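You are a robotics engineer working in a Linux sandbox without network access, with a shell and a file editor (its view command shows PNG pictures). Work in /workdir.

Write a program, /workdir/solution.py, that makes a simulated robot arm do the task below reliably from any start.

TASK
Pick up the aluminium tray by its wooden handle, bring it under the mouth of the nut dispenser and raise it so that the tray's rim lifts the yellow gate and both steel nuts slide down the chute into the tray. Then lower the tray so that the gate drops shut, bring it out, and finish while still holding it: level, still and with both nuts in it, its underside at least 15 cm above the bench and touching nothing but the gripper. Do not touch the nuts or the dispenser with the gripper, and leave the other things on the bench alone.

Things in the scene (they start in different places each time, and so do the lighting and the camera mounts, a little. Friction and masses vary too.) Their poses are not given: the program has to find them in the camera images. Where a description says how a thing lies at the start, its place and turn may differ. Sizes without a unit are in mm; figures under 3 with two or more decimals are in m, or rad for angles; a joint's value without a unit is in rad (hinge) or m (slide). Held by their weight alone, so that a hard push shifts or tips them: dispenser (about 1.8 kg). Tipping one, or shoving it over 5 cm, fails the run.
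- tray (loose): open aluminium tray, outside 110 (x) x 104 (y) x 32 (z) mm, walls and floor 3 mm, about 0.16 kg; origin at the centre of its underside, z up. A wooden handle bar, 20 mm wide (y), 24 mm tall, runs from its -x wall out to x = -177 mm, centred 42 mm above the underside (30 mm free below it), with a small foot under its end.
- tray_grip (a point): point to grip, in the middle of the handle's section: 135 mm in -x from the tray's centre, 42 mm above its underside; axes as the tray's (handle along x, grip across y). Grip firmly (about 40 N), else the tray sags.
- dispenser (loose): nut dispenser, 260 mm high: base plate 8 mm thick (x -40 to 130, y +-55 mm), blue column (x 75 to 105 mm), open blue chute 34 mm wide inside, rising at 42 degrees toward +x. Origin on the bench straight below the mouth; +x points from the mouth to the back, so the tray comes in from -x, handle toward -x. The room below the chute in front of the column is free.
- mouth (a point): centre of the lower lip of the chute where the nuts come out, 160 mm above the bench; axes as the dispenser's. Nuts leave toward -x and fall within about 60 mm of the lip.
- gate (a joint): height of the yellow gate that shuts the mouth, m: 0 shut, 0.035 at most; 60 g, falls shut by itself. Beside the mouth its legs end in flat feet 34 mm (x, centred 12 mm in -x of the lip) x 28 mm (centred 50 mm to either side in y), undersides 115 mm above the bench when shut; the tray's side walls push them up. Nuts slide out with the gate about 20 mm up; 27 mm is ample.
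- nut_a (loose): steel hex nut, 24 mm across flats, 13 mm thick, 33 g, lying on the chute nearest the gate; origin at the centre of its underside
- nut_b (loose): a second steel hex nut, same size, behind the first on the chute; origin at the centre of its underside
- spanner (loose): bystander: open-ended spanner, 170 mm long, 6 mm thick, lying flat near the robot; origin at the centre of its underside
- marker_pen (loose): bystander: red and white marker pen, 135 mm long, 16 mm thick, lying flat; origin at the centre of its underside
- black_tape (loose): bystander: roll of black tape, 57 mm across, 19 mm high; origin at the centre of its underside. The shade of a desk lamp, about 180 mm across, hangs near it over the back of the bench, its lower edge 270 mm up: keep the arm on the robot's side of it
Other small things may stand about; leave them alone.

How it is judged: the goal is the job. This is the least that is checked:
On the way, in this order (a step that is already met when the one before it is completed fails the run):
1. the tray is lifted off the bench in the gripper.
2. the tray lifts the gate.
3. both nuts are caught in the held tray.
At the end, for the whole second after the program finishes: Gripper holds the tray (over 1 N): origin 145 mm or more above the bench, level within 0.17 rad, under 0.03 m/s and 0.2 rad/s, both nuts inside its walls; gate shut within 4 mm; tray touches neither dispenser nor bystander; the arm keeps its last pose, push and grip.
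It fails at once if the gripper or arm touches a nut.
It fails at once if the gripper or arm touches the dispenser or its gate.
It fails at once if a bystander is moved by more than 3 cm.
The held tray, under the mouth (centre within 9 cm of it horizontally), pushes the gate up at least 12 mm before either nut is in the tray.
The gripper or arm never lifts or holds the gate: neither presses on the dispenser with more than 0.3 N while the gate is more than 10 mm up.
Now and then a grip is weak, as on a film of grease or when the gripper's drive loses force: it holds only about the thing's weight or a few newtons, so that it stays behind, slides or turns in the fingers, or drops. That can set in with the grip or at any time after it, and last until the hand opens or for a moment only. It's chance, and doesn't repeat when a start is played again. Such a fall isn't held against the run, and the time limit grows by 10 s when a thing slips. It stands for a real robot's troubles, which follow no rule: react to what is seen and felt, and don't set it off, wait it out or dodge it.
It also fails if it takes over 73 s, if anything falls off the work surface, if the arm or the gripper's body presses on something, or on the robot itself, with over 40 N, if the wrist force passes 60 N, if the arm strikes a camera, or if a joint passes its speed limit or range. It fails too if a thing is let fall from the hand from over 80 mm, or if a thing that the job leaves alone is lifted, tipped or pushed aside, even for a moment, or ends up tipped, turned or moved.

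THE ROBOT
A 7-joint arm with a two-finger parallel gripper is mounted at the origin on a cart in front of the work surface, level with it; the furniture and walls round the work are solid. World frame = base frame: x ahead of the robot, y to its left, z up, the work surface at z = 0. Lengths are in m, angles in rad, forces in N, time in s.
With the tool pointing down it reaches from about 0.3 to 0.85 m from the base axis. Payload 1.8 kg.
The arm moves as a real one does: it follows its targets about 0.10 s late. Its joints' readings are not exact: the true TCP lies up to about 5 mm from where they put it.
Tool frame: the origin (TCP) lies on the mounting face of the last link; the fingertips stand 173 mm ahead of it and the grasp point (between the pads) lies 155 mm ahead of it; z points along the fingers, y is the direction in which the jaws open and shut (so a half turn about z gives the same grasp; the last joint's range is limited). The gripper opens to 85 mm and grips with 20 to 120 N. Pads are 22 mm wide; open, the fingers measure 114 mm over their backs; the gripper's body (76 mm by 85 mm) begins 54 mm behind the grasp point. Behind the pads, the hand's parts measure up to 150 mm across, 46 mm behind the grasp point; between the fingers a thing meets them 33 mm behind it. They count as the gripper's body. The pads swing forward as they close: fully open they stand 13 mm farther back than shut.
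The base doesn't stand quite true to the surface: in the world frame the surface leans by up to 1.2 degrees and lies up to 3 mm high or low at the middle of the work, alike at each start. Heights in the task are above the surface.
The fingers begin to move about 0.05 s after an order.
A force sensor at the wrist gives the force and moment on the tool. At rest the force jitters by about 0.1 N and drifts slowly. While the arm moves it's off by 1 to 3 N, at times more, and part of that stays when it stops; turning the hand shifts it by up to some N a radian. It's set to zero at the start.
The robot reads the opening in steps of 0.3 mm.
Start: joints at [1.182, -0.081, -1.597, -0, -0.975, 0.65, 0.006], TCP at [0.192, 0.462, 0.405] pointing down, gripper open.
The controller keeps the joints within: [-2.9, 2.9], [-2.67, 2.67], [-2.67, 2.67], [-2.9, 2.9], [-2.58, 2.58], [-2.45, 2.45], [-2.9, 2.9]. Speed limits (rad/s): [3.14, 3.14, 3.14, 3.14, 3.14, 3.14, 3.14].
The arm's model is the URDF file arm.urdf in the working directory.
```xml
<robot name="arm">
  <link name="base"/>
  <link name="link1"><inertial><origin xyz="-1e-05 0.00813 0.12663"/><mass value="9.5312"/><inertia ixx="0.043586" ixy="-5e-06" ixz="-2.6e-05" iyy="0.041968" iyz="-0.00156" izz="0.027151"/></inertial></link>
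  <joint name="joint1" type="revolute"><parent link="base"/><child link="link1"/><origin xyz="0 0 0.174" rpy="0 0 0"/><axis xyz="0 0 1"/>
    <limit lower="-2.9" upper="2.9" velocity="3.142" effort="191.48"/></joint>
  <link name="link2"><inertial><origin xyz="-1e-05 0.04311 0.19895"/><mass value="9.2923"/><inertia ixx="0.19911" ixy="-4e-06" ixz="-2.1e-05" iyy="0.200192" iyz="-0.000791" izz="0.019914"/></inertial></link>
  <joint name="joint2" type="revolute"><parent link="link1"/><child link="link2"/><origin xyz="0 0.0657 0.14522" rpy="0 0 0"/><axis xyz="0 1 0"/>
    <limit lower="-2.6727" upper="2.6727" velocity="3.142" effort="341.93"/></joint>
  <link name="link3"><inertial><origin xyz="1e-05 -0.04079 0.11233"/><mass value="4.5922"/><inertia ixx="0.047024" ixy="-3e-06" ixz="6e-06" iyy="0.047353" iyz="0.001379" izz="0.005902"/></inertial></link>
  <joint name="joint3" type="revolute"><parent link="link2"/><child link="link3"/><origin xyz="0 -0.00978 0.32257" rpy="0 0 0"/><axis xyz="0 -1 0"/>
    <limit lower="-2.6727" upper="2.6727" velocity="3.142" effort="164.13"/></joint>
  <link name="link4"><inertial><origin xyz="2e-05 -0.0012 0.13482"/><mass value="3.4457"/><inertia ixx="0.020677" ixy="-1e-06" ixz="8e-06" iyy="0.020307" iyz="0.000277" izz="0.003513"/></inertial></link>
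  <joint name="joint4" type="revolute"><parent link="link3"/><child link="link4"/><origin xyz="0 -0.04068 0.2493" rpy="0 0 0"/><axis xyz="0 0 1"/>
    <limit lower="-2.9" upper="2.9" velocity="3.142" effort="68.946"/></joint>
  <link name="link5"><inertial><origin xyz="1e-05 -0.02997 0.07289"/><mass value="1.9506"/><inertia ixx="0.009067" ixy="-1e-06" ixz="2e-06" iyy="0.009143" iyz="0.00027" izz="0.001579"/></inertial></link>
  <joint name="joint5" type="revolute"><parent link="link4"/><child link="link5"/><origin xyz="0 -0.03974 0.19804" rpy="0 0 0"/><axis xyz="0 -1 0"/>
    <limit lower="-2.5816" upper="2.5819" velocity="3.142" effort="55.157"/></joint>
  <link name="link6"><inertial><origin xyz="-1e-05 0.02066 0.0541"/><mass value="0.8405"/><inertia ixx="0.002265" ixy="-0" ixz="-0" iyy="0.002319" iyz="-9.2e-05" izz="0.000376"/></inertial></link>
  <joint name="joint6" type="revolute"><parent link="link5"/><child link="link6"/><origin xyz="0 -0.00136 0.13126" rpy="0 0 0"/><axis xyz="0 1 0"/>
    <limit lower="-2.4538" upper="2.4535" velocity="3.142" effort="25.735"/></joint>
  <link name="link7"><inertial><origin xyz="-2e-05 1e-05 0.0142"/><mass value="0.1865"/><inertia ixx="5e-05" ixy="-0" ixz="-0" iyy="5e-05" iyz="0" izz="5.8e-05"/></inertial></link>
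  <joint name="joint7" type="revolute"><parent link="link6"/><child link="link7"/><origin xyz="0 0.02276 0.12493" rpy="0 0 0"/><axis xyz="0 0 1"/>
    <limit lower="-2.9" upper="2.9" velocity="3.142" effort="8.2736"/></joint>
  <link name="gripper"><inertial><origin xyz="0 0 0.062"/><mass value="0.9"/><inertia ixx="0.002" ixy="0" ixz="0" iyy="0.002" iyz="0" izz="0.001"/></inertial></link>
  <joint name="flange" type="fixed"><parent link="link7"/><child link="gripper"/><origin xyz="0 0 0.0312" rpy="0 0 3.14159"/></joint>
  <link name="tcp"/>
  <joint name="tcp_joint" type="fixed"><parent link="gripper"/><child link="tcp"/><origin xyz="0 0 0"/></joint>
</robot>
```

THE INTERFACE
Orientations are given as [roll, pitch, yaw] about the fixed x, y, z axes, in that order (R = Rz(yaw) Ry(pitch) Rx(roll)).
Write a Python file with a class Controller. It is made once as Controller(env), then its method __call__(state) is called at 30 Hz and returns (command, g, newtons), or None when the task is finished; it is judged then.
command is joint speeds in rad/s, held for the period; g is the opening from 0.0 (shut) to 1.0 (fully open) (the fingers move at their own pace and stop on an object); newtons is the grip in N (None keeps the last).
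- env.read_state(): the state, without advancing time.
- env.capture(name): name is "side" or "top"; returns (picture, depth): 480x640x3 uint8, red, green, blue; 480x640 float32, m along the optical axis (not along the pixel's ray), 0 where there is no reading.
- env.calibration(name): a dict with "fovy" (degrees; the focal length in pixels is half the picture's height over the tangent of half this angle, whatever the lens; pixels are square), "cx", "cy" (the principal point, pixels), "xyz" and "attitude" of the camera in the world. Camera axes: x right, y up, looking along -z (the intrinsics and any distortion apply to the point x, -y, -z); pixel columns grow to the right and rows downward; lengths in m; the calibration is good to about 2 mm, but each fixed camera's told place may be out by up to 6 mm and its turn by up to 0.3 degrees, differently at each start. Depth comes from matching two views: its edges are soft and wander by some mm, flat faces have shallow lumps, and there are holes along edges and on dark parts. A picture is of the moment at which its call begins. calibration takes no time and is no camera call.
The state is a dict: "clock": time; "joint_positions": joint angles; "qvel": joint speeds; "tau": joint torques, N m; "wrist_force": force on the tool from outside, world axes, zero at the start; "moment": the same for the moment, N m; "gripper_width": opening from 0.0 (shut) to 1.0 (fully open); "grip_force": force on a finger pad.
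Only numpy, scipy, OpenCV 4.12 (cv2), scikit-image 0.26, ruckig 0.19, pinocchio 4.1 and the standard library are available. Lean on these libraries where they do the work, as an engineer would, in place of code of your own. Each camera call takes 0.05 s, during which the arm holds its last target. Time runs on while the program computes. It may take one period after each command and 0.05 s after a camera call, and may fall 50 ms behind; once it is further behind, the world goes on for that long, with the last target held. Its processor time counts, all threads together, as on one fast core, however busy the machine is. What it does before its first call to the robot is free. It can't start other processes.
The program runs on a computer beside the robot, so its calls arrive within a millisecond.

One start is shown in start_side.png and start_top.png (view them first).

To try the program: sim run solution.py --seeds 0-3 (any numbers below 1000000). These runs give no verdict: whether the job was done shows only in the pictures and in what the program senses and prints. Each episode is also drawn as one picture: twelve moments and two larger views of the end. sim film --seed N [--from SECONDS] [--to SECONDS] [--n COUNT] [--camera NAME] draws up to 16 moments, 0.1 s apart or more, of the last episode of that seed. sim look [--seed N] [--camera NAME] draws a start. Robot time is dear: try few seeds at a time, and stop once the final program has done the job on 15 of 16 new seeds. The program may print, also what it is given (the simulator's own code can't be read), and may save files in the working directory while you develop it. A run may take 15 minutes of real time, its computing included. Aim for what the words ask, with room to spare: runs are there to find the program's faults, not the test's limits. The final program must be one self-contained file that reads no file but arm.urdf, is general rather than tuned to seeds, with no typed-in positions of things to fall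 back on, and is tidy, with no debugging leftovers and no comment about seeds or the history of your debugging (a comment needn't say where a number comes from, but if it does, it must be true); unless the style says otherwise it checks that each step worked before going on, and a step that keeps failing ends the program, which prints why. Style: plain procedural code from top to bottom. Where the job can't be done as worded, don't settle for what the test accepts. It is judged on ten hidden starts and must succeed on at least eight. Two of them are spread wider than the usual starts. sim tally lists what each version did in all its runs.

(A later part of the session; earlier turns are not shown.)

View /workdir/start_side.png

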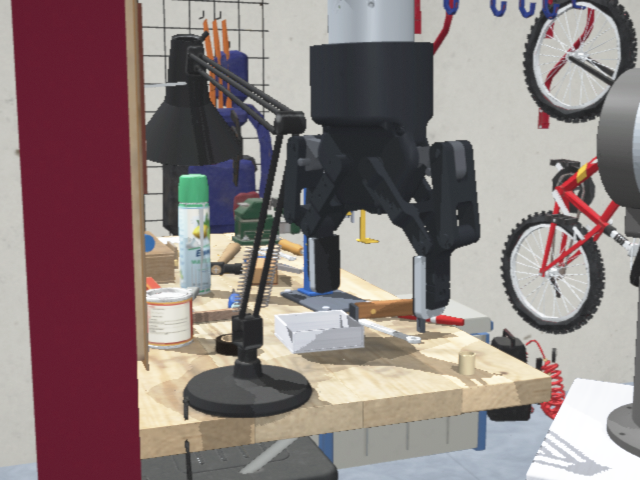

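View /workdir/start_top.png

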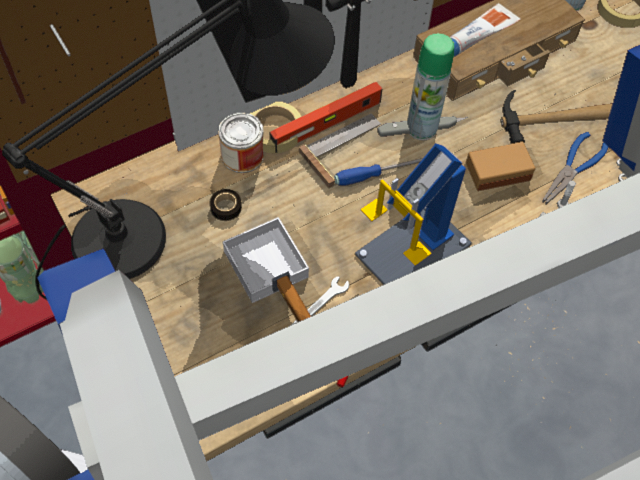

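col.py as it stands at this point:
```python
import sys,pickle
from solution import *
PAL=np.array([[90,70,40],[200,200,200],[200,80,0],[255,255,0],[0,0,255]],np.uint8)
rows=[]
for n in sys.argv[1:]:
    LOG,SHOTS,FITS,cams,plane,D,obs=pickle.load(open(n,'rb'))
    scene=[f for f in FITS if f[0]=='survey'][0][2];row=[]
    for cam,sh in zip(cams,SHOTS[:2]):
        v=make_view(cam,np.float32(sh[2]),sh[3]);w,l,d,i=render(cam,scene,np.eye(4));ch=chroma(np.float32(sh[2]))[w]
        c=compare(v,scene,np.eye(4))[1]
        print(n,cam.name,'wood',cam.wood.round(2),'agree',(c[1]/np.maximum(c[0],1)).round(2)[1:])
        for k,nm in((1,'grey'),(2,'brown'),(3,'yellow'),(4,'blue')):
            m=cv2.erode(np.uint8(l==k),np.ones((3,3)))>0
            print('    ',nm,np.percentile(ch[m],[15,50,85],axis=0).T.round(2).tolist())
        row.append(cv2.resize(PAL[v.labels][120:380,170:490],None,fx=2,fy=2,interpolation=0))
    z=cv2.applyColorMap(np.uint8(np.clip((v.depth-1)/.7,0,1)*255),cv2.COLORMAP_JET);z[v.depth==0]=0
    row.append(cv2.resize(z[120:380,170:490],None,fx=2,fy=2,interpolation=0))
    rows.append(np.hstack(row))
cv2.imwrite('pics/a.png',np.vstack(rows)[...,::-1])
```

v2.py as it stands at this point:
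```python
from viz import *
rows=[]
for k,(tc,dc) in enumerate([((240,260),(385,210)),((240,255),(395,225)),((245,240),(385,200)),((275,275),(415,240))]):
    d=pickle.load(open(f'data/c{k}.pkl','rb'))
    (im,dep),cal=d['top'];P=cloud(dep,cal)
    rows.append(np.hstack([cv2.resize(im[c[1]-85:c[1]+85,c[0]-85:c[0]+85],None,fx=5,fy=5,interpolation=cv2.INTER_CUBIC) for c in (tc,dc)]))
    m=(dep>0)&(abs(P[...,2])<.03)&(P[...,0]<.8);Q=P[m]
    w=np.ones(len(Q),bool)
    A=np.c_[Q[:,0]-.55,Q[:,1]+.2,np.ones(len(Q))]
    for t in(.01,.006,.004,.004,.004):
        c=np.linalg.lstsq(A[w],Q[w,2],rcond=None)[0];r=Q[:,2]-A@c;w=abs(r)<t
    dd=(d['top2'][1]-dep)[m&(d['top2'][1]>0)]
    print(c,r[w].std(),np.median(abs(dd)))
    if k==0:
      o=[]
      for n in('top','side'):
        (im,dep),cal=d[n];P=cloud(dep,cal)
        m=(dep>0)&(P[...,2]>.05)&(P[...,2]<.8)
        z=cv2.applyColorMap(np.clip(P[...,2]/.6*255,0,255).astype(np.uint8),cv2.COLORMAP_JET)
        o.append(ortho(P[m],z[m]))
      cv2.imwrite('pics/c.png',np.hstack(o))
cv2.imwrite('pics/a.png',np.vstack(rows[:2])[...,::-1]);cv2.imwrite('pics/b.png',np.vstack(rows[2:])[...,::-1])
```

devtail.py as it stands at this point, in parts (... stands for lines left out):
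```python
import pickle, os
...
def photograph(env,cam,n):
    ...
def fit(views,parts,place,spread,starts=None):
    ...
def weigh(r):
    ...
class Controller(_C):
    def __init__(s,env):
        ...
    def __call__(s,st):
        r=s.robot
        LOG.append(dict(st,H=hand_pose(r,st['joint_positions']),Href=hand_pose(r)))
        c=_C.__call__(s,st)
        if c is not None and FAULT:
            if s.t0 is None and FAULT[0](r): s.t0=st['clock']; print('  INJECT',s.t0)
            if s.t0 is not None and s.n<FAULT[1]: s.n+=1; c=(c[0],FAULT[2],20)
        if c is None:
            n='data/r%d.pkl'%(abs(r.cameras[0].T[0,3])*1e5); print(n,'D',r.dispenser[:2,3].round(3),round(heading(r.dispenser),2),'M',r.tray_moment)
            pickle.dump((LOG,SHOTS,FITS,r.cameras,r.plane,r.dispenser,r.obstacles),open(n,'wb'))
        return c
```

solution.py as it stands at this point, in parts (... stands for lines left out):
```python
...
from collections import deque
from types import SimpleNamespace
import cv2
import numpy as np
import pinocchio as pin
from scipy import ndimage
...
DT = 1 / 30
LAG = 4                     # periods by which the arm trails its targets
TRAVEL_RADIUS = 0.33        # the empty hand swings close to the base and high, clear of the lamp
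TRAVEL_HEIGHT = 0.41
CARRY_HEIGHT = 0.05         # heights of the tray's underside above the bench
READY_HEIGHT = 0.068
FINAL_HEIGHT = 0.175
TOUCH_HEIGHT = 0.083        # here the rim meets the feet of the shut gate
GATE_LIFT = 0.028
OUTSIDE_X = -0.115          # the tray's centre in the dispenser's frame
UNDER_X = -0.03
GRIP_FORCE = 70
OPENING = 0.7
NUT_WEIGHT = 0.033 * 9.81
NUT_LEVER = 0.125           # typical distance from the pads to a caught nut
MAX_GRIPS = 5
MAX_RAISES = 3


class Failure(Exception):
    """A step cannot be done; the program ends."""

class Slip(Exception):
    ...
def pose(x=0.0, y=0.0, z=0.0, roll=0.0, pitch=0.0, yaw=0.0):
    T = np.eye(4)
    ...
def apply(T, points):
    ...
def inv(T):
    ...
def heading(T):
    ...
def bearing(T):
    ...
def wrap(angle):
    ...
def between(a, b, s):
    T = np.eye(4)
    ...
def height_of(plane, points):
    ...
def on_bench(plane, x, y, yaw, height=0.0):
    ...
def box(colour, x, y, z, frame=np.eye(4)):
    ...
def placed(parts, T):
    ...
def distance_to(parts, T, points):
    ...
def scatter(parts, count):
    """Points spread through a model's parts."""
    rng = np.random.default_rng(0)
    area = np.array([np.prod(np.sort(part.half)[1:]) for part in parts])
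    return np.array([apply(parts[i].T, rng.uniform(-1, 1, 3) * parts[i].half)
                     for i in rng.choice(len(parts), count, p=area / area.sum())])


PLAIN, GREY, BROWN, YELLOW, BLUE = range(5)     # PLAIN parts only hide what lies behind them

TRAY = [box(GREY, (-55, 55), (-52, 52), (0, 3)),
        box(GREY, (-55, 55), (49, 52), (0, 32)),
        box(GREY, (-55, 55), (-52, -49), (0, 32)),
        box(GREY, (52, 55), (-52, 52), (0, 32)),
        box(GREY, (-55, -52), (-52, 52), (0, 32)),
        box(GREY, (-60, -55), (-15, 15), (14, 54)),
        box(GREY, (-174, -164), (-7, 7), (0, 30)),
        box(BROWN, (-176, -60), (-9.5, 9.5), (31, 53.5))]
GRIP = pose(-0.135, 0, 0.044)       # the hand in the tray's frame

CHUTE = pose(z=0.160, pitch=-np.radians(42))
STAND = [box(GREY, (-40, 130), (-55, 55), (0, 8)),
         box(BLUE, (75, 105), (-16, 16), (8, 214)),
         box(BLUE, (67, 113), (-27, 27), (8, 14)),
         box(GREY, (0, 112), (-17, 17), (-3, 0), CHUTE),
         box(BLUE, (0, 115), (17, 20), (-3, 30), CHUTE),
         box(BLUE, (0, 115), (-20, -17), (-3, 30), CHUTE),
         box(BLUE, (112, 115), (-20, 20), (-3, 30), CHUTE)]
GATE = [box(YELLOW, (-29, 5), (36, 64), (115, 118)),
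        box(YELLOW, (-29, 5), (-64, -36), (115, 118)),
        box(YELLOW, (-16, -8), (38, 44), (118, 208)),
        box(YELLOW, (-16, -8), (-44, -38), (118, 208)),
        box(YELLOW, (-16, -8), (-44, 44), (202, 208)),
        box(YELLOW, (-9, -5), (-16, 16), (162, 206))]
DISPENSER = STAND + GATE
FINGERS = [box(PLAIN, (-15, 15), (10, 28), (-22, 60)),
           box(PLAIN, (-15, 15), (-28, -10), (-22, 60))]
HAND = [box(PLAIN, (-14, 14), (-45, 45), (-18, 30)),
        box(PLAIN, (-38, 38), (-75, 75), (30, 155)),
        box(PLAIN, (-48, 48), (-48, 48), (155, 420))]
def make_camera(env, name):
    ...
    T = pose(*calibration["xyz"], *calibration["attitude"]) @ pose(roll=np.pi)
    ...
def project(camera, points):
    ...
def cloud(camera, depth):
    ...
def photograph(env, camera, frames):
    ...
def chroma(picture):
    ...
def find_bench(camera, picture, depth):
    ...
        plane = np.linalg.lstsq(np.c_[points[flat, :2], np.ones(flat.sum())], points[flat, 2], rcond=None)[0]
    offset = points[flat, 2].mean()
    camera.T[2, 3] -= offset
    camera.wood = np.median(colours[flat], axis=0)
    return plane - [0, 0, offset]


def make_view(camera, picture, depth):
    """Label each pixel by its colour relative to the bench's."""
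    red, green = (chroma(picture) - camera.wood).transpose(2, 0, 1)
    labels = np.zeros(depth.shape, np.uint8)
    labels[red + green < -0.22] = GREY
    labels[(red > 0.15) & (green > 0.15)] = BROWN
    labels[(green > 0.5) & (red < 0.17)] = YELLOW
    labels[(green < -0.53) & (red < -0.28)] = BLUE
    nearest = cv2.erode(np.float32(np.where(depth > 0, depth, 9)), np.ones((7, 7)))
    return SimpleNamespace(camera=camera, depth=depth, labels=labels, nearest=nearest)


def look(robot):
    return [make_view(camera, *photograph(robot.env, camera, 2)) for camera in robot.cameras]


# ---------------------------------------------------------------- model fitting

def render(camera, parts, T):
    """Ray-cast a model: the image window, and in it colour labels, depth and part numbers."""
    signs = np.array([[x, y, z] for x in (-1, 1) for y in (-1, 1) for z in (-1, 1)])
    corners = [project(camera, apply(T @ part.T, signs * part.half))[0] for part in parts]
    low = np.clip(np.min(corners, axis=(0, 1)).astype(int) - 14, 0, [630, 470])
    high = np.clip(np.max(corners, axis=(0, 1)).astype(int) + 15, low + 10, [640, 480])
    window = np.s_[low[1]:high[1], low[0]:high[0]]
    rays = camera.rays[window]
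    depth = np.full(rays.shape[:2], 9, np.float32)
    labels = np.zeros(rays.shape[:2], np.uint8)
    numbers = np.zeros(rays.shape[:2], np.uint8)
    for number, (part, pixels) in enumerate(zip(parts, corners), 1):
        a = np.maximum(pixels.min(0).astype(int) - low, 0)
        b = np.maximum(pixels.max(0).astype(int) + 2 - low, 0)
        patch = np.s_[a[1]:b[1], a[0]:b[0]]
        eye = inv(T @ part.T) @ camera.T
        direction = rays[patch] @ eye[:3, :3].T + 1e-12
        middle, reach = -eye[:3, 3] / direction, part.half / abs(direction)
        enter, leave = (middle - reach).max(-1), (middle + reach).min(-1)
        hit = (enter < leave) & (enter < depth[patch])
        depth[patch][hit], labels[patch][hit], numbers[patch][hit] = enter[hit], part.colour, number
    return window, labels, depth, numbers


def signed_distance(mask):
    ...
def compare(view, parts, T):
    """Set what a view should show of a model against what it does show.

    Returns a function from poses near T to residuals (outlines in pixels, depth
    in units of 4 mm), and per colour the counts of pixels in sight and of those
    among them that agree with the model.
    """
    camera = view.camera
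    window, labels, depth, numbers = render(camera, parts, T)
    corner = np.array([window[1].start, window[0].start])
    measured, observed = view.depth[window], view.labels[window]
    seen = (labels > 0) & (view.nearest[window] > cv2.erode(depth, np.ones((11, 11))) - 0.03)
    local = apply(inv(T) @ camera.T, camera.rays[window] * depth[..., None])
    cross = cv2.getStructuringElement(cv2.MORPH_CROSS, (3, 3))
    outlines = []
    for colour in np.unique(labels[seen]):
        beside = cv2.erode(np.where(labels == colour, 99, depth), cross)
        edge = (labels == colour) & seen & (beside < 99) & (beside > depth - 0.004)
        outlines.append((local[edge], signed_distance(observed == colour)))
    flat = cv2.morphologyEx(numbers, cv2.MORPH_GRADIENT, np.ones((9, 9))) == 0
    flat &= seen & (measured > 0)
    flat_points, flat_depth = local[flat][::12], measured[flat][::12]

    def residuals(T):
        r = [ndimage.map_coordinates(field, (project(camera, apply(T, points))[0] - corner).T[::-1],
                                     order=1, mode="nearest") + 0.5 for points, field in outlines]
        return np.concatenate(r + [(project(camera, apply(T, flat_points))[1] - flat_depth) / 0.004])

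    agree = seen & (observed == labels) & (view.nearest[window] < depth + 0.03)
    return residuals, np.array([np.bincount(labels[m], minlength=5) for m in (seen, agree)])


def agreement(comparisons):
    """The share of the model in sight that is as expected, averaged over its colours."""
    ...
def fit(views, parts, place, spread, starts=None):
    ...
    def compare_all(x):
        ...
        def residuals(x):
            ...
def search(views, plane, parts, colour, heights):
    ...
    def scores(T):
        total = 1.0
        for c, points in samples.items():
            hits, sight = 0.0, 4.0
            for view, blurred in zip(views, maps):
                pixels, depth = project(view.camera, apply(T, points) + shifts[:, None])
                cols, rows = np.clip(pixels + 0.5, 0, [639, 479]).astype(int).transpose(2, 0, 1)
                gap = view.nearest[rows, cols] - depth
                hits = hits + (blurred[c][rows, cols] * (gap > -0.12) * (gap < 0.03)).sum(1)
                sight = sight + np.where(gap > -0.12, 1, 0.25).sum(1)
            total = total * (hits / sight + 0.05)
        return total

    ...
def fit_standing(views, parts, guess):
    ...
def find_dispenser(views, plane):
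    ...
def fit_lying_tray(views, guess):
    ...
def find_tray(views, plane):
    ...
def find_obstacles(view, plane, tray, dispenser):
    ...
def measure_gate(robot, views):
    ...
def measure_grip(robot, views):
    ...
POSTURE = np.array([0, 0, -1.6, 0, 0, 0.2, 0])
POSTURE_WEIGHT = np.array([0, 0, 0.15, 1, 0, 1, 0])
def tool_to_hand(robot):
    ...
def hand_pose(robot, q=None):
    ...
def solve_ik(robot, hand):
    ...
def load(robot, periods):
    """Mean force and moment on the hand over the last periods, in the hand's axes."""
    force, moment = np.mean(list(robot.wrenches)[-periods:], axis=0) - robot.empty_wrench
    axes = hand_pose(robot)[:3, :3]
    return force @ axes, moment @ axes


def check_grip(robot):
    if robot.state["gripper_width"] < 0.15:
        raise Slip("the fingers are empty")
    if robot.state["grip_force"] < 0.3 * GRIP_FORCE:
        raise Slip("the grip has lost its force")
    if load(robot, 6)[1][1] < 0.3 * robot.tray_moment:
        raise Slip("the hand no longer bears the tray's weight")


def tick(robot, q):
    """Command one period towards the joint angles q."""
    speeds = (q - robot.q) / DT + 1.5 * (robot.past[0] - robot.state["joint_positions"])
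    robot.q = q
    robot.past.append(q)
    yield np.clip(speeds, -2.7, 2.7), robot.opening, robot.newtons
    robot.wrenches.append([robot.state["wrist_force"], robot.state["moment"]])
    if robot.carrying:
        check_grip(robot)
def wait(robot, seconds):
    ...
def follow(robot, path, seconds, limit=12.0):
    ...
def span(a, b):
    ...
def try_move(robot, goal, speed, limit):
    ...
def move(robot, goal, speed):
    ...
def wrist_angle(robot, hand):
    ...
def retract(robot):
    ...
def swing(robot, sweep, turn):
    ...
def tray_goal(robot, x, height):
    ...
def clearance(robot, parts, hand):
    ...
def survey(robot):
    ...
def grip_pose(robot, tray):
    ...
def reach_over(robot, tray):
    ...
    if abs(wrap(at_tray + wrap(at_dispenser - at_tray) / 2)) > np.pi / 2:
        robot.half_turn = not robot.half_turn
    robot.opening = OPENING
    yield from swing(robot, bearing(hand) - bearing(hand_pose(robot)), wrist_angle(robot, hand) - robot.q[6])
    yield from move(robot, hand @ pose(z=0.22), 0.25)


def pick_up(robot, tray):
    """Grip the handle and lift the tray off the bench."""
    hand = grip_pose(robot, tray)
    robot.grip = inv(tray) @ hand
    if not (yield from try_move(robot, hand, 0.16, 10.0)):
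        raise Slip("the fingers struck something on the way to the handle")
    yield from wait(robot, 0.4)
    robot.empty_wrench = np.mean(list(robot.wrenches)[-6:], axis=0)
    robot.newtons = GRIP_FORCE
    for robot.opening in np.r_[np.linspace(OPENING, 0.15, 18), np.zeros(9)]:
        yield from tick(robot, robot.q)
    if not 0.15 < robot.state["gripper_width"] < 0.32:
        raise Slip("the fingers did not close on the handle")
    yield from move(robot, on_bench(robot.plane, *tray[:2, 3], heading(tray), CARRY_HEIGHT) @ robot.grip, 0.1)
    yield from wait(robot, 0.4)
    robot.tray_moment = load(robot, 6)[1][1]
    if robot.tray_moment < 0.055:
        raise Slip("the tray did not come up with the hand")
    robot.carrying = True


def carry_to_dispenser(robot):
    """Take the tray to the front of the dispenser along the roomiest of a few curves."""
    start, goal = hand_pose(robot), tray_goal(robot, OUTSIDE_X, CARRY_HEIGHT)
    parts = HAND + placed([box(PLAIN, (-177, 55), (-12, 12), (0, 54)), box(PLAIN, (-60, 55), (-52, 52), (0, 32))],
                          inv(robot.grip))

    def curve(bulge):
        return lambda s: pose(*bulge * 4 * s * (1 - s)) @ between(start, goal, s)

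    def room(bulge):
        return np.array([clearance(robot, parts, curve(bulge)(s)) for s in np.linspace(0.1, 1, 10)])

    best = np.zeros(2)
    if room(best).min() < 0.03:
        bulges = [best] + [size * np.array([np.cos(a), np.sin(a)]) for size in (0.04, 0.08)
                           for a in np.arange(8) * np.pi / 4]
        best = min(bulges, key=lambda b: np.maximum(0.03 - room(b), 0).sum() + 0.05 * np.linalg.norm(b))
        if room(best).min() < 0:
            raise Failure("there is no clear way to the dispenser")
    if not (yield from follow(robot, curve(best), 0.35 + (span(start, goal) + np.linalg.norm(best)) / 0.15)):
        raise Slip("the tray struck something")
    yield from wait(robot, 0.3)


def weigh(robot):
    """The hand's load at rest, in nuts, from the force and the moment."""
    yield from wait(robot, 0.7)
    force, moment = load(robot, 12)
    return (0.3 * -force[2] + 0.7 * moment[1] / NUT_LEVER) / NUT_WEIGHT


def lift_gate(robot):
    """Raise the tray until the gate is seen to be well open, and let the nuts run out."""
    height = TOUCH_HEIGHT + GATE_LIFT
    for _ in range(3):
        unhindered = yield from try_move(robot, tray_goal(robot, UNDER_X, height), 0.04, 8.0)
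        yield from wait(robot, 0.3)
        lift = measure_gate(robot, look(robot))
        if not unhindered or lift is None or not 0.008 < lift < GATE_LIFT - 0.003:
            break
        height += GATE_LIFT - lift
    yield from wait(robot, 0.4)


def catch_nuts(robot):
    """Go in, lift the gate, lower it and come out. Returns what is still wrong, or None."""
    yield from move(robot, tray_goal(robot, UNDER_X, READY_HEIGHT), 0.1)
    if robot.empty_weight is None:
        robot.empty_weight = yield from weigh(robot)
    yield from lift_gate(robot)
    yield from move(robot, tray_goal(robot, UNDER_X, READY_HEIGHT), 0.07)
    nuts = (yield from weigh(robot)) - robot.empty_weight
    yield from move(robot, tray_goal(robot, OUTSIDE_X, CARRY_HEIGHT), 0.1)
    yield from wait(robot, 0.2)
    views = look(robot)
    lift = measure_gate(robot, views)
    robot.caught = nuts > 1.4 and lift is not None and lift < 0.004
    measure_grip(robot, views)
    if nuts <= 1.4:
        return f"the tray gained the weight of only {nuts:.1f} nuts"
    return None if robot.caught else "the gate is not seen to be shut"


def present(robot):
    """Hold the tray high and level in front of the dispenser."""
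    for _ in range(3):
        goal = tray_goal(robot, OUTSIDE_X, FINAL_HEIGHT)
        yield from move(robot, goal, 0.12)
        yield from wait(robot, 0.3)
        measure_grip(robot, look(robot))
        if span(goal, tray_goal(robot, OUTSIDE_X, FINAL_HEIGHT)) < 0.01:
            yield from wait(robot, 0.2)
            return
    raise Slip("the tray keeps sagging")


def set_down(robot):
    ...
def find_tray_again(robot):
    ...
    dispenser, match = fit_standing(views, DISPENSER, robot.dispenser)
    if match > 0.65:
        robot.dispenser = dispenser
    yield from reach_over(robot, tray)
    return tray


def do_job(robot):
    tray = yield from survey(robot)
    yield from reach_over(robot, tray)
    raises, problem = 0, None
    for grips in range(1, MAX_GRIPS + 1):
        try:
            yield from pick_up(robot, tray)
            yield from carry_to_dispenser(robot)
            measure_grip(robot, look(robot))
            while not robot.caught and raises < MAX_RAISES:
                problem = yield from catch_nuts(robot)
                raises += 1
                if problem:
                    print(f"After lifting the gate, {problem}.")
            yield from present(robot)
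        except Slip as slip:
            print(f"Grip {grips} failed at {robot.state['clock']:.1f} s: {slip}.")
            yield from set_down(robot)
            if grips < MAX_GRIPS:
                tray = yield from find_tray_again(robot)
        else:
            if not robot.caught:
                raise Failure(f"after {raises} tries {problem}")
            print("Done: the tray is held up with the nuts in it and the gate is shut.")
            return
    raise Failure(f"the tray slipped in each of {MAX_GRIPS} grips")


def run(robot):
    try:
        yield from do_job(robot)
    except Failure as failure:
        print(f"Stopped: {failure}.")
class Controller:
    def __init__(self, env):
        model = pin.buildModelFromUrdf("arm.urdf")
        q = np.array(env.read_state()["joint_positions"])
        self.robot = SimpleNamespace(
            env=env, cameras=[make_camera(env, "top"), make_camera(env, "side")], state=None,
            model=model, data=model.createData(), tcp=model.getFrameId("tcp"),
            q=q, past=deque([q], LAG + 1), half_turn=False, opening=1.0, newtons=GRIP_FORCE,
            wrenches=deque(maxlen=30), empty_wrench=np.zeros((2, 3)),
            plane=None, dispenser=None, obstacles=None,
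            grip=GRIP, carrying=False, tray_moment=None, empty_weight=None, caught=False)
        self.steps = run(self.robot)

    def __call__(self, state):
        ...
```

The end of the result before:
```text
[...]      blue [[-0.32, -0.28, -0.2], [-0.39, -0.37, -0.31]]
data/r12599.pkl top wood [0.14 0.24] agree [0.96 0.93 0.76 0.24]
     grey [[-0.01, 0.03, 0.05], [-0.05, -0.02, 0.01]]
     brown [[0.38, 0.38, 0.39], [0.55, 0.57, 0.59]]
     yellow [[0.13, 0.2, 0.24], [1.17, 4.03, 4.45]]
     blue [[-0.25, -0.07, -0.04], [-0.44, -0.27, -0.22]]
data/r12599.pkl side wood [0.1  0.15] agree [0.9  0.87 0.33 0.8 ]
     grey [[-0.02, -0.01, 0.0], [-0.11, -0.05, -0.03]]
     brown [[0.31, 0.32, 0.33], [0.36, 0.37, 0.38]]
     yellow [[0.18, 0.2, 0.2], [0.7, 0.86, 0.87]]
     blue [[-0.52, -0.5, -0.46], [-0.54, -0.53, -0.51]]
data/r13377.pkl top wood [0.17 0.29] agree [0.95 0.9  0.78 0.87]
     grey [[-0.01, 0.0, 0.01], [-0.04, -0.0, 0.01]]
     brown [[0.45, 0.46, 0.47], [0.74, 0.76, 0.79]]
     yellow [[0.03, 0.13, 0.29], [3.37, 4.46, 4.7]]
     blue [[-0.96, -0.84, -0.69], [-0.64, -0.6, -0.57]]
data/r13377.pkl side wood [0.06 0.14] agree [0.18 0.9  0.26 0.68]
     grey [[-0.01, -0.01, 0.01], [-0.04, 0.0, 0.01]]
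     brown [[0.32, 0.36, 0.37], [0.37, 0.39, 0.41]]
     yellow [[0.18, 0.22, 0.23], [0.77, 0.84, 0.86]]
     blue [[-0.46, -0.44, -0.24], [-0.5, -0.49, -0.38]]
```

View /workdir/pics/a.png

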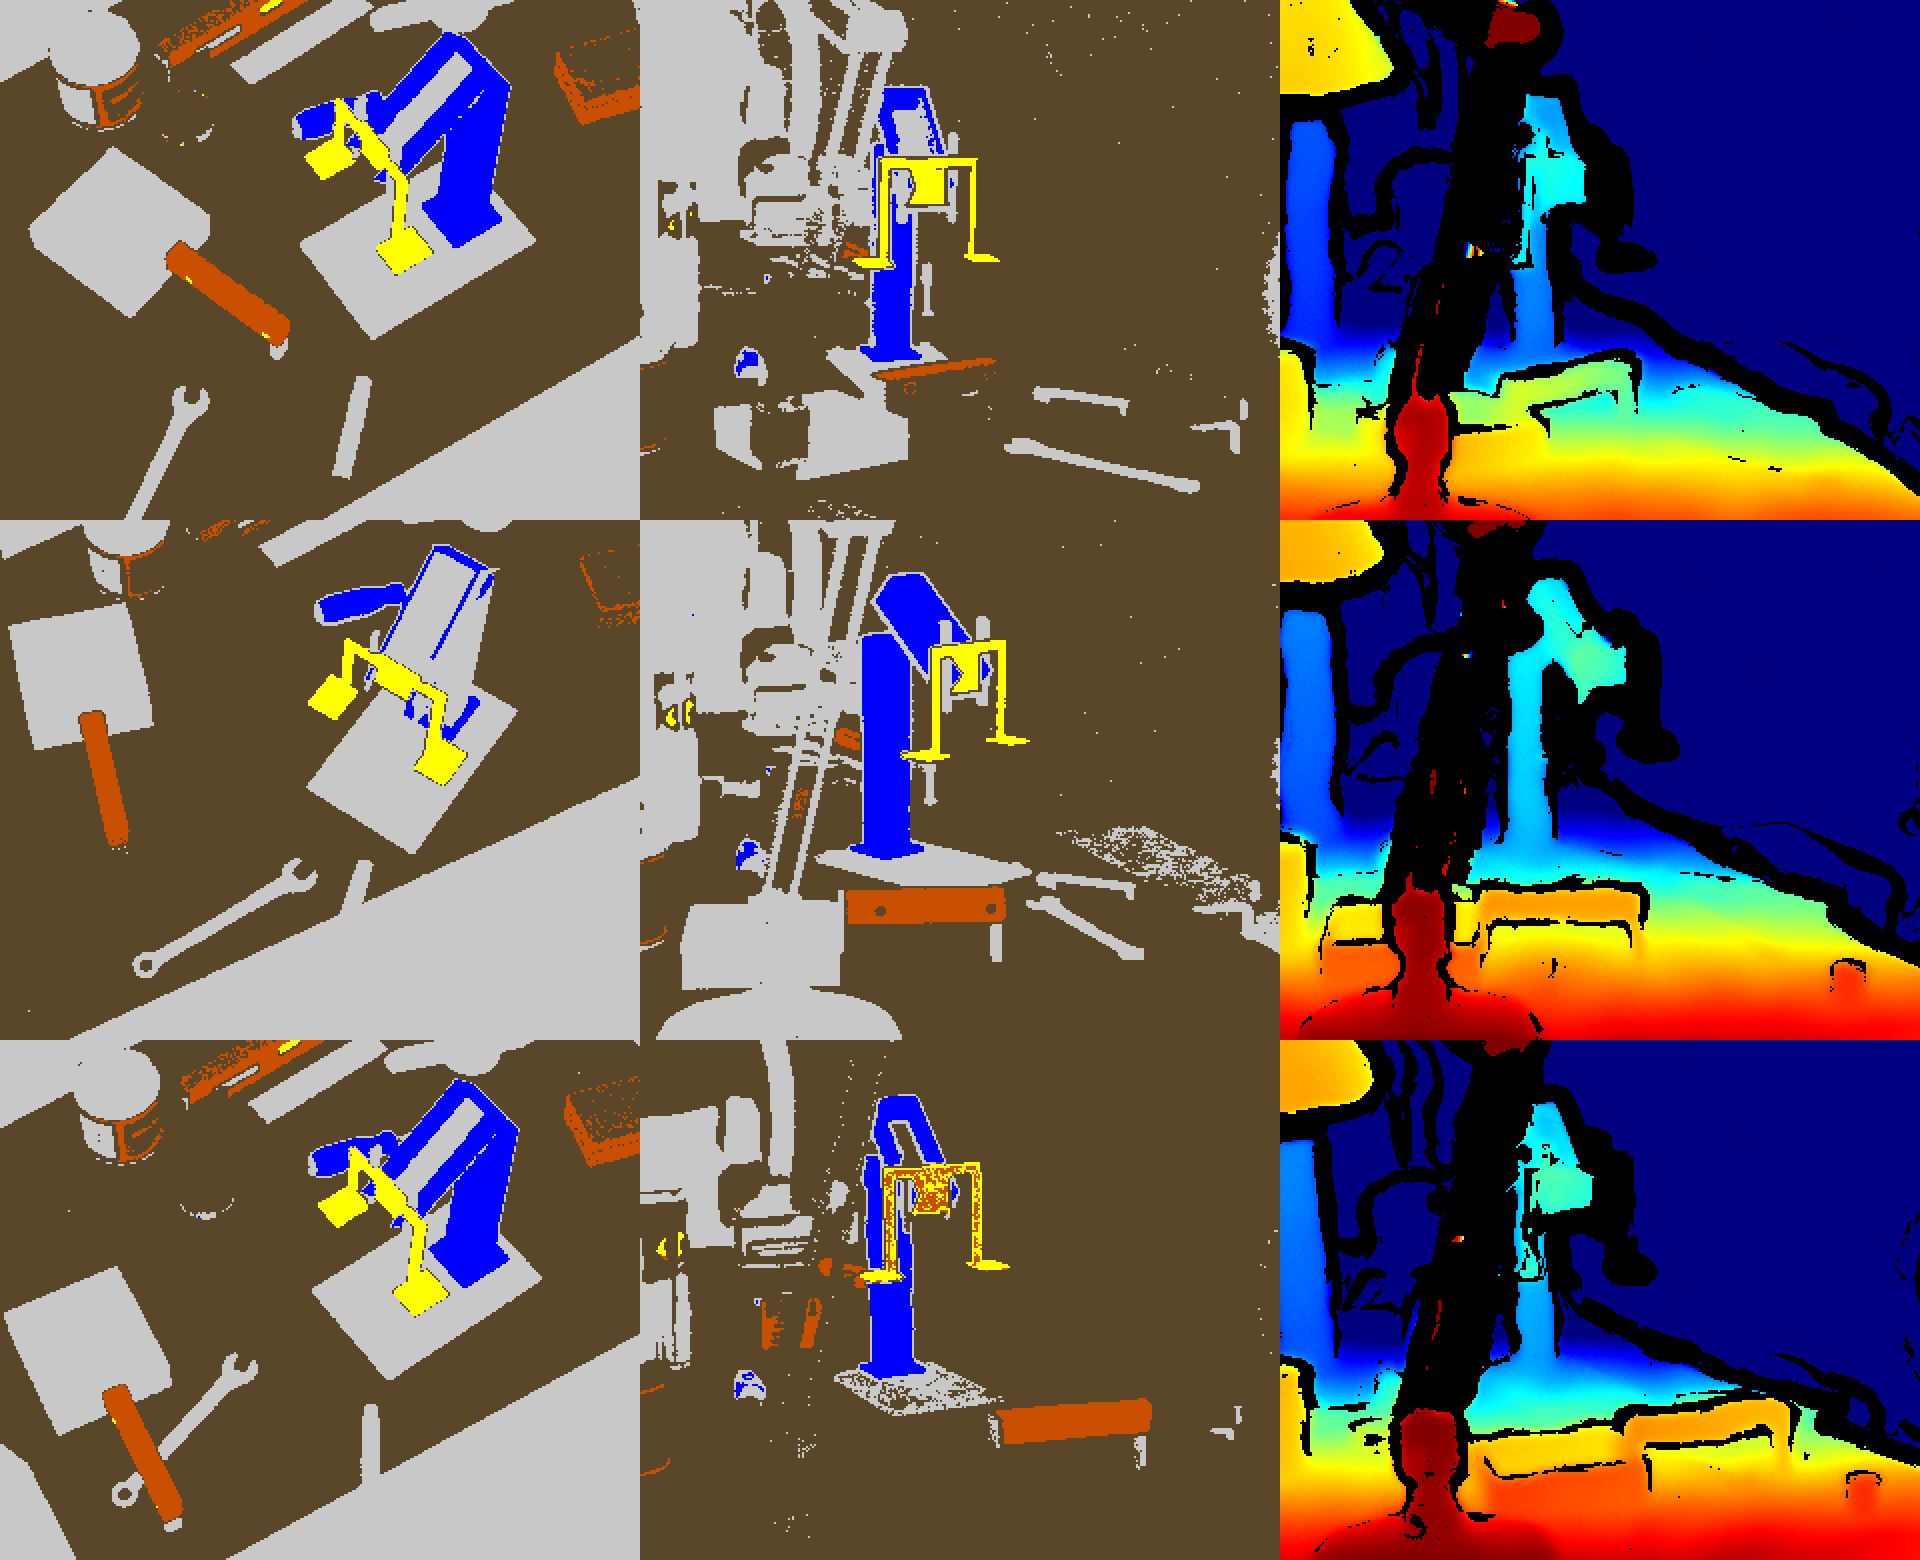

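```bash
cd /workdir; python - <<'E'
s=open('solution.py').read()
a=s.index('def make_view');b=s.index('def look(')
s=s[:a]+'''def make_view(camera, picture, depth):
    """Label each pixel by colour, with thresholds scaled to how the bench looks in this light."""
    red, green = chroma(picture).transpose(2, 0, 1)
    labels = np.zeros(depth.shape, np.uint8)
    labels[red + green < 0.45 * camera.wood.sum()] = GREY
    labels[(red > max(0.23, camera.wood[0] + 0.13)) & (green > 0.65 * red)] = BROWN
    labels[(green > camera.wood[1] + 0.35) & (green > 2.3 * red)] = YELLOW
    labels[(green < -0.18) & (red < 0.02)] = BLUE
    # Dark things give no depth; they are taken to stand in front of whatever is sought.
    dark = (picture.max(2) < 60) & (labels != BLUE)
    nearest = cv2.erode(np.float32(np.where(depth > 0, depth, np.where(dark, 0, FAR))), np.ones((7, 7)))
    return SimpleNamespace(camera=camera, depth=depth, labels=labels, nearest=nearest)


'''+s[b:]
s=s.replace("np.full(rays.shape[:2], 9, np.float32)","np.full(rays.shape[:2], FAR, np.float32)")
s=s.replace("np.where(labels == colour, 99, depth)","np.where(labels == colour, np.inf, depth)").replace("(beside < 99)","(beside <= FAR)")
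s=s.replace("(view.nearest[window] < depth + 0.03)","((view.nearest[window] < depth + 0.03) | (measured == 0))")
s=s.replace("(gap > -0.12) * (gap < 0.03))","(gap > -0.12) * ((gap < 0.03) | (gap > FAR / 2)))")
s=s.replace("LAG = 4 ","LAG = 3 ").replace("GRIP_FORCE = 70","GRIP_FORCE = 100")
s=s.replace("MAX_GRIPS = 5","FAR = 9.0                   # stands in for a missing depth\nMAX_GRIPS = 5")
s=s.replace("(75, 105), (-16, 16), (8, 214)","(75, 105), (-16, 16), (8, 208)").replace("(-174, -164), (-7, 7)","(-173, -165), (-7, 7)")
open('solution.py','w').write(s)
E
python col.py data/r10824.pkl data/r12599.pkl data/r13377.pkl | grep agree
for s in 7 10 13 17 20 23 25 27 30 31 32 33 34 35 36; do sim look --seed $s --camera side >/dev/null; done
python - <<'E'
from solution import *
import glob,re
PAL=np.array([[90,70,40],[200,200,200],[200,80,0],[255,255,0],[0,0,255]],np.uint8)
T=[]
def tile(f,side):
    im=np.float32(cv2.imread(f)[...,::-1]);ch=chroma(im)
    w=np.median((ch[350:385,330:480] if side else ch[200:380,170:480]).reshape(-1,2),0)
    if not side: w=w+[.01,.03]
    v=make_view(SimpleNamespace(wood=w),im,np.ones((480,640),np.float32))
    c=np.s_[170:390,180:480] if side else np.s_[120:340,170:470]
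    return np.hstack([np.uint8(im[c]),PAL[v.labels][c]])
T=[tile(f,1) for f in sorted(glob.glob('pics/look_*'))]+[tile(f'looks/look_{s-1}.png',0) for s in(6,10,13,17,20,23,25,27,11)]
cv2.imwrite('pics/b.png',np.vstack([np.hstack(T[i:i+3]) for i in range(0,24,3)])[...,::-1])
E
```

View /workdir/pics/b.png

```text
data/r10824.pkl top wood [0.15 0.28] agree [0.95 0.9  0.84 0.91]
data/r10824.pkl side wood [0.11 0.18] agree [0.91 0.9  0.8  0.83]
data/r12599.pkl top wood [0.14 0.24] agree [0.97 0.96 0.88 0.87]
data/r12599.pkl side wood [0.1  0.15] agree [0.93 0.91 0.81 0.88]
data/r13377.pkl top wood [0.17 0.29] agree [0.95 0.93 0.89 0.91]
data/r13377.pkl side wood [0.06 0.14] agree [0.94 0.92 0.88 0.85]
```

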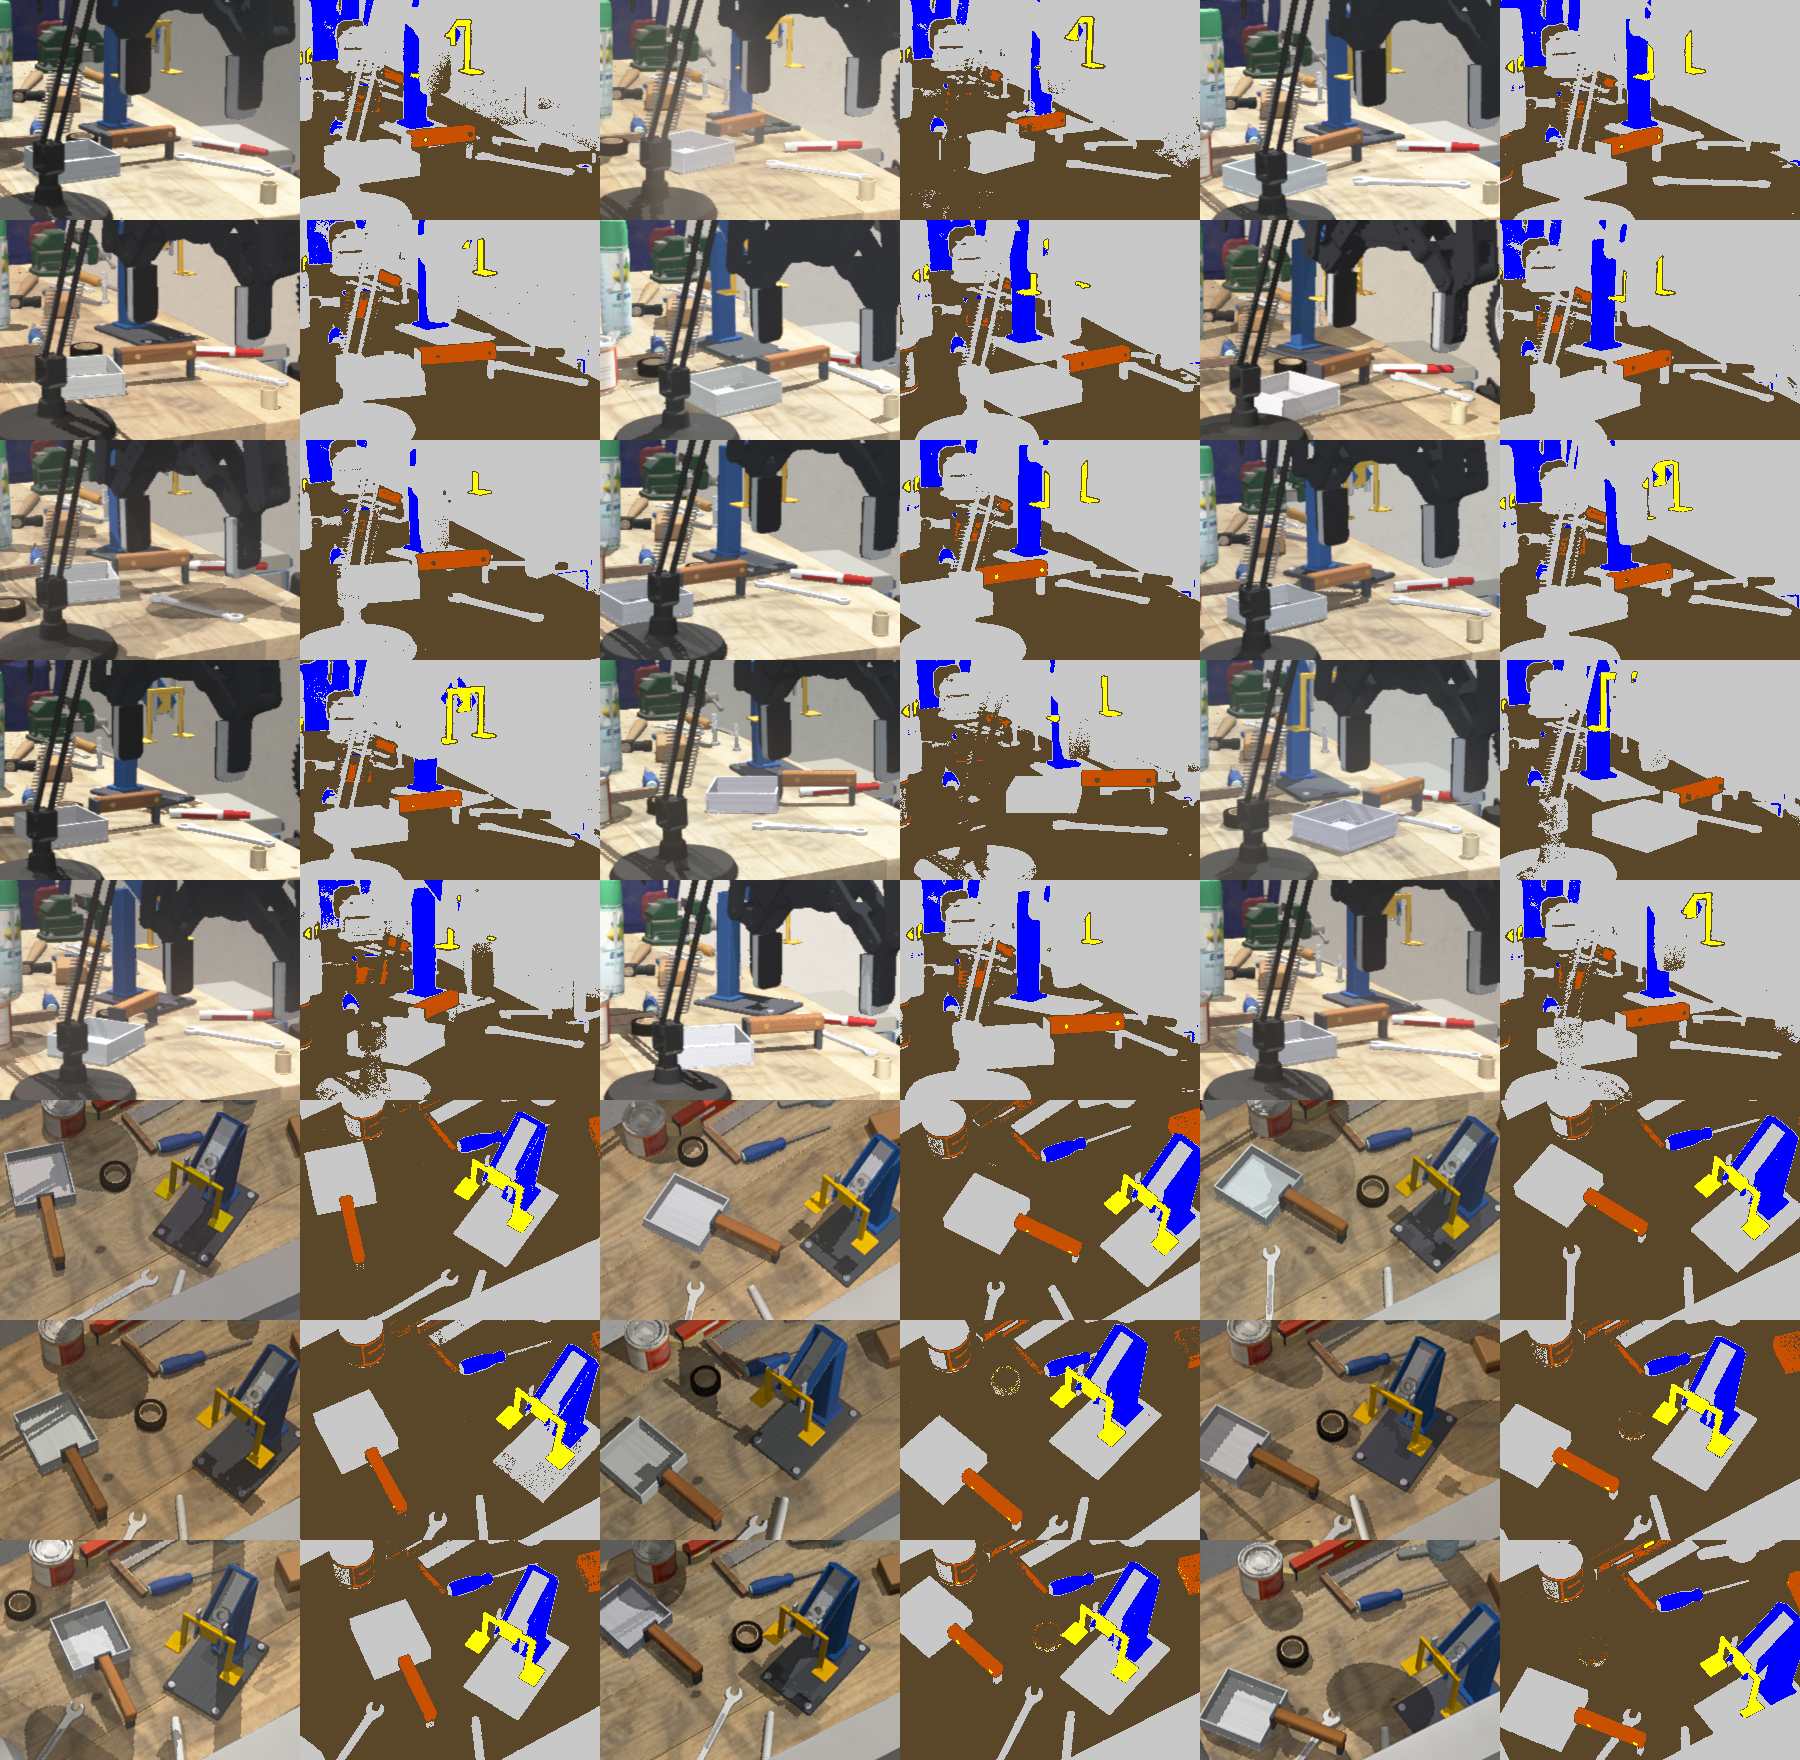

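```bash
cd /workdir; python - <<'E'
s=open('solution.py').read()
def rep(a,b):
    global s
    assert s.count(a)==1,a
    s=s.replace(a,b)
def sect(a,b,t):
    global s
    i=s.index(a);j=s.index(b,i);s=s[:i]+t+s[j:]
rep("NUT_LEVER = 0.125           # typical distance from the pads to a caught nut","NUT_LEVER = 0.11            # typical distance from the pads to a caught nut")
sect("def check_grip","def tick",'''def check_grip(robot):
    """Raise Slip if the fingers or the wrist sensor show that the tray is getting away."""
    if robot.state["gripper_width"] < 0.15:
        raise Slip("the fingers are empty")
    if robot.state["grip_force"] < 0.4 * GRIP_FORCE:
        raise Slip("the grip has lost its force")
    # The sensor drifts, so a low moment counts only if it came suddenly.
    now, lately = load(robot, 5)[1][1], load(robot, 30)[1][1]
    if now < -0.01 or now < min(0.05, lately - 0.07):
        raise Slip("the hand no longer bears the tray's weight")


''')
sect("    for robot.opening in","def carry_to",'''    for opening in np.r_[np.linspace(OPENING, 0.15, 18), np.zeros(9)]:
        robot.opening = opening
        yield from tick(robot, robot.q)
    if not 0.15 < robot.state["gripper_width"] < 0.32:
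        raise Slip("the fingers did not close on the handle")
    if robot.state["grip_force"] < 0.4 * GRIP_FORCE:
        raise Slip("the grip is weak")
    yield from move(robot, on_bench(robot.plane, *tray[:2, 3], heading(tray), CARRY_HEIGHT) @ robot.grip, 0.1)
    weight = yield from weigh(robot)
    if load(robot, 6)[1][1] < 0.055:
        raise Slip("the tray did not come up with the hand")
    if robot.raises == 0:
        robot.tray_weight = weight
    robot.nuts = weight - robot.tray_weight
    robot.carrying = True


''')
sect("def weigh","def lift_gate","")
rep("def pick_up(",'''def weigh(robot):
    """The hand's load at rest, in nuts. Only weighings at much the same pose can be compared."""
    yield from wait(robot, 0.8)
    force, moment = load(robot, 12)
    return (0.3 * -force[2] + 0.7 * moment[1] / NUT_LEVER) / NUT_WEIGHT


def pick_up(''')
rep('"""Grip the handle and lift the tray off the bench."""','"""Grip the handle, lift the tray off the bench and weigh what is in it."""')
sect("def catch_nuts","def present",'''def catch_nuts(robot):
    """Go in, lift the gate, lower it, weigh the catch and come out."""
    ready = tray_goal(robot, UNDER_X, READY_HEIGHT)
    yield from move(robot, ready, 0.1)
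    before = yield from weigh(robot)
    robot.raises += 1
    yield from lift_gate(robot)
    yield from move(robot, ready, 0.07)
    robot.nuts += (yield from weigh(robot)) - before
    yield from move(robot, tray_goal(robot, OUTSIDE_X, CARRY_HEIGHT), 0.1)
    yield from wait(robot, 0.2)


def inspect(robot):
    """In front of the dispenser: measure the grip and say what is still wrong, if anything."""
    views = look(robot)
    measure_grip(robot, views)
    if robot.nuts < 1.35:
        return f"the tray holds the weight of only {robot.nuts:.1f} nuts"
    lift = measure_gate(robot, views)
    if lift is None or lift > 0.004:
        return "the gate is not seen to be shut"
    return None


''')
sect("def do_job","def run(",'''def do_job(robot):
    tray = yield from survey(robot)
    yield from reach_over(robot, tray)
    for grips in range(1, MAX_GRIPS + 1):
        try:
            yield from pick_up(robot, tray)
            yield from carry_to_dispenser(robot)
            problem = inspect(robot)
            while problem and robot.raises < MAX_RAISES:
                if robot.raises:
                    print(f"Lifting the gate again: {problem}.")
                yield from catch_nuts(robot)
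                problem = inspect(robot)
            yield from present(robot)
        except Slip as slip:
            print(f"Grip {grips} failed at {robot.state['clock']:.1f} s: {slip}.")
            yield from set_down(robot)
            if grips < MAX_GRIPS:
                tray = yield from find_tray_again(robot)
        else:
            if problem:
                raise Failure(f"after lifting the gate {robot.raises} times, {problem}")
            print(f"Done: the tray is held up with the weight of {robot.nuts:.1f} nuts in it; the gate is shut.")
            return
    raise Failure(f"none of {MAX_GRIPS} grips held the tray")


''')
rep("tray_moment=None, empty_weight=None, caught=False)","tray_weight=None, nuts=0.0, raises=0)")
open('solution.py','w').write(s)
E
sed -i "s/,'M',r.tray_moment)/)/" devtail.py; cat solution.py devtail.py > dev.py; sim run dev.py --seeds 7-10
```

```text
seed 7: ran (26.36 s, 0.89 s of it while the program computed)
  peaks (forces smoothed over 0.04 s; joint_speed as a share of its limit): {'wrist_N': 6.42, 'joint_speed': 0.43}
  printed:
      0.0 fit_standing [  6.8   1.4 -21.9] 0.92
      0.0 fit_standing [ 2.1  1.7 19.8] 0.97
      0.0 fit_lying_tray [ 0.5 -0.5 -1.2  0.3 -4.3 -1. ] 0.98
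      2.1 survey [1.8 1.2 0.4] 0.87
      weigh 4.27 Fz -1.91 My 0.127 Fx -0.06
      13.7 measure_grip [-2.8 -2.8  1.3 20.8] 0.83
      weigh 4.66 Fz -1.96 My 0.145 Fx -0.09
      17.7 measure_gate [21.8] 0.86
      18.7 measure_gate [28.4] 0.86
      weigh 6.23 Fz -2.34 My 0.207 Fx 0.00
      22.6 measure_grip [ 0.3  1.5 -0.4 37.7] 0.82
      22.6 measure_gate [-0.3] 0.84
      24.6 measure_grip [0.6 0.3 0.5 0.4] 0.84
    Done: the tray is held up with the weight of 1.6 nuts in it; the gate is shut.
    data/r10911.pkl D [ 0.574 -0.342] -0.55
seed 8: ran (26.22 s, 0.85 s of it while the program computed)
  peaks (forces smoothed over 0.04 s; joint_speed as a share of its limit): {'wrist_N': 4.55, 'joint_speed': 0.44}
  printed:
      0.0 fit_standing [-0.4  0.1 68.8] 0.91
      0.0 fit_standing [ 6.6  1.6 12.3] 0.96
      0.0 fit_lying_tray [ 0.6 -0.8 -2.  -4.   4.  -4. ] 0.96
      2.1 survey [-4.2 -0.6  0.8] 0.86
      weigh 3.96 Fz -1.66 My 0.123 Fx 0.06
      13.5 measure_grip [  5.1  -4.4  -0.  -10.2] 0.88
      weigh 3.67 Fz -1.70 My 0.107 Fx -0.87
      17.4 measure_gate [18.] 0.81
      18.5 measure_gate [28.4] 0.84
      weigh 5.53 Fz -2.26 My 0.175 Fx -0.80
      22.5 measure_grip [-1.5  1.  -0.7 46.6] 0.88
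      22.5 measure_gate [-1.] 0.80
      24.4 measure_grip [-0.6 -0.   0.2  6.5] 0.91
    Done: the tray is held up with the weight of 1.9 nuts in it; the gate is shut.
    data/r13491.pkl D [ 0.544 -0.416] -0.59
seed 9: ran (25.52 s, 0.66 s of it while the program computed)
  peaks (forces smoothed over 0.04 s; joint_speed as a share of its limit): {'wrist_N': 3.93, 'joint_speed': 0.43}
  printed:
      0.0 fit_standing [ 4.3  2.9 -8.9] 0.91
      0.0 fit_standing [  1.3  -7.2 -53.2] 0.96
      0.0 fit_lying_tray [-0.4 -0.4 -0.3 -2.  10.5 -4.8] 0.97
      2.1 survey [-1.8  3.1  0.9] 0.85
      weigh 4.20 Fz -1.92 My 0.123 Fx 0.02
      12.8 measure_grip [-1.   4.5  0.5 19.9] 0.92
      weigh 4.56 Fz -1.88 My 0.143 Fx -0.53
      16.8 measure_gate [20.6] 0.85
      17.9 measure_gate [28.7] 0.87
      weigh 6.41 Fz -2.56 My 0.205 Fx -0.59
      21.8 measure_grip [ 0.9 -0.8 -1.2 33.4] 0.92
      21.8 measure_gate [-0.2] 0.82
      23.8 measure_grip [ 0.  -0.2  0.8  1.8] 0.92
    Done: the tray is held up with the weight of 1.9 nuts in it; the gate is shut.
    data/r13618.pkl D [ 0.581 -0.363] -0.66
seed 10: ran (27.42 s, 0.89 s of it while the program computed)
  peaks (forces smoothed over 0.04 s; joint_speed as a share of its limit): {'wrist_N': 3.85, 'joint_speed': 0.44}
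  printed:
      0.0 fit_standing [ 5.8  0.7 17.3] 0.93
      0.0 fit_standing [ 4.7  0.3 44. ] 0.95
      0.0 fit_lying_tray [  0.8  -0.9  -0.8 -19.5 -19.7  11.4] 0.95
      2.1 survey [-0.2  2.4 -0.4] 0.77
      weigh 4.29 Fz -2.02 My 0.123 Fx -0.03
      14.8 measure_grip [-1.6  0.5 -0.3 32.8] 0.92
      weigh 5.22 Fz -2.01 My 0.171 Fx 0.40
      18.8 measure_gate [22.6] 0.84
      19.8 measure_gate [29.7] 0.86
      weigh 7.09 Fz -2.64 My 0.236 Fx 0.54
      23.7 measure_grip [-0.3  0.2 -0.6 37.8] 0.92
      23.7 measure_gate [-0.7] 0.83
      25.7 measure_grip [ -0.4  -1.2   1.2 -13. ] 0.92
    Done: the tray is held up with the weight of 1.9 nuts in it; the gate is shut.
    data/r12115.pkl D [ 0.563 -0.424] -0.64
seed 7 drawn, picture: /workdir/pics/film_13_7.png
seed 8 drawn, picture: /workdir/pics/film_13_8.png
seed 9 drawn, picture: /workdir/pics/film_13_9.png
seed 10 drawn, picture: /workdir/pics/film_13_10.png
4 run
```

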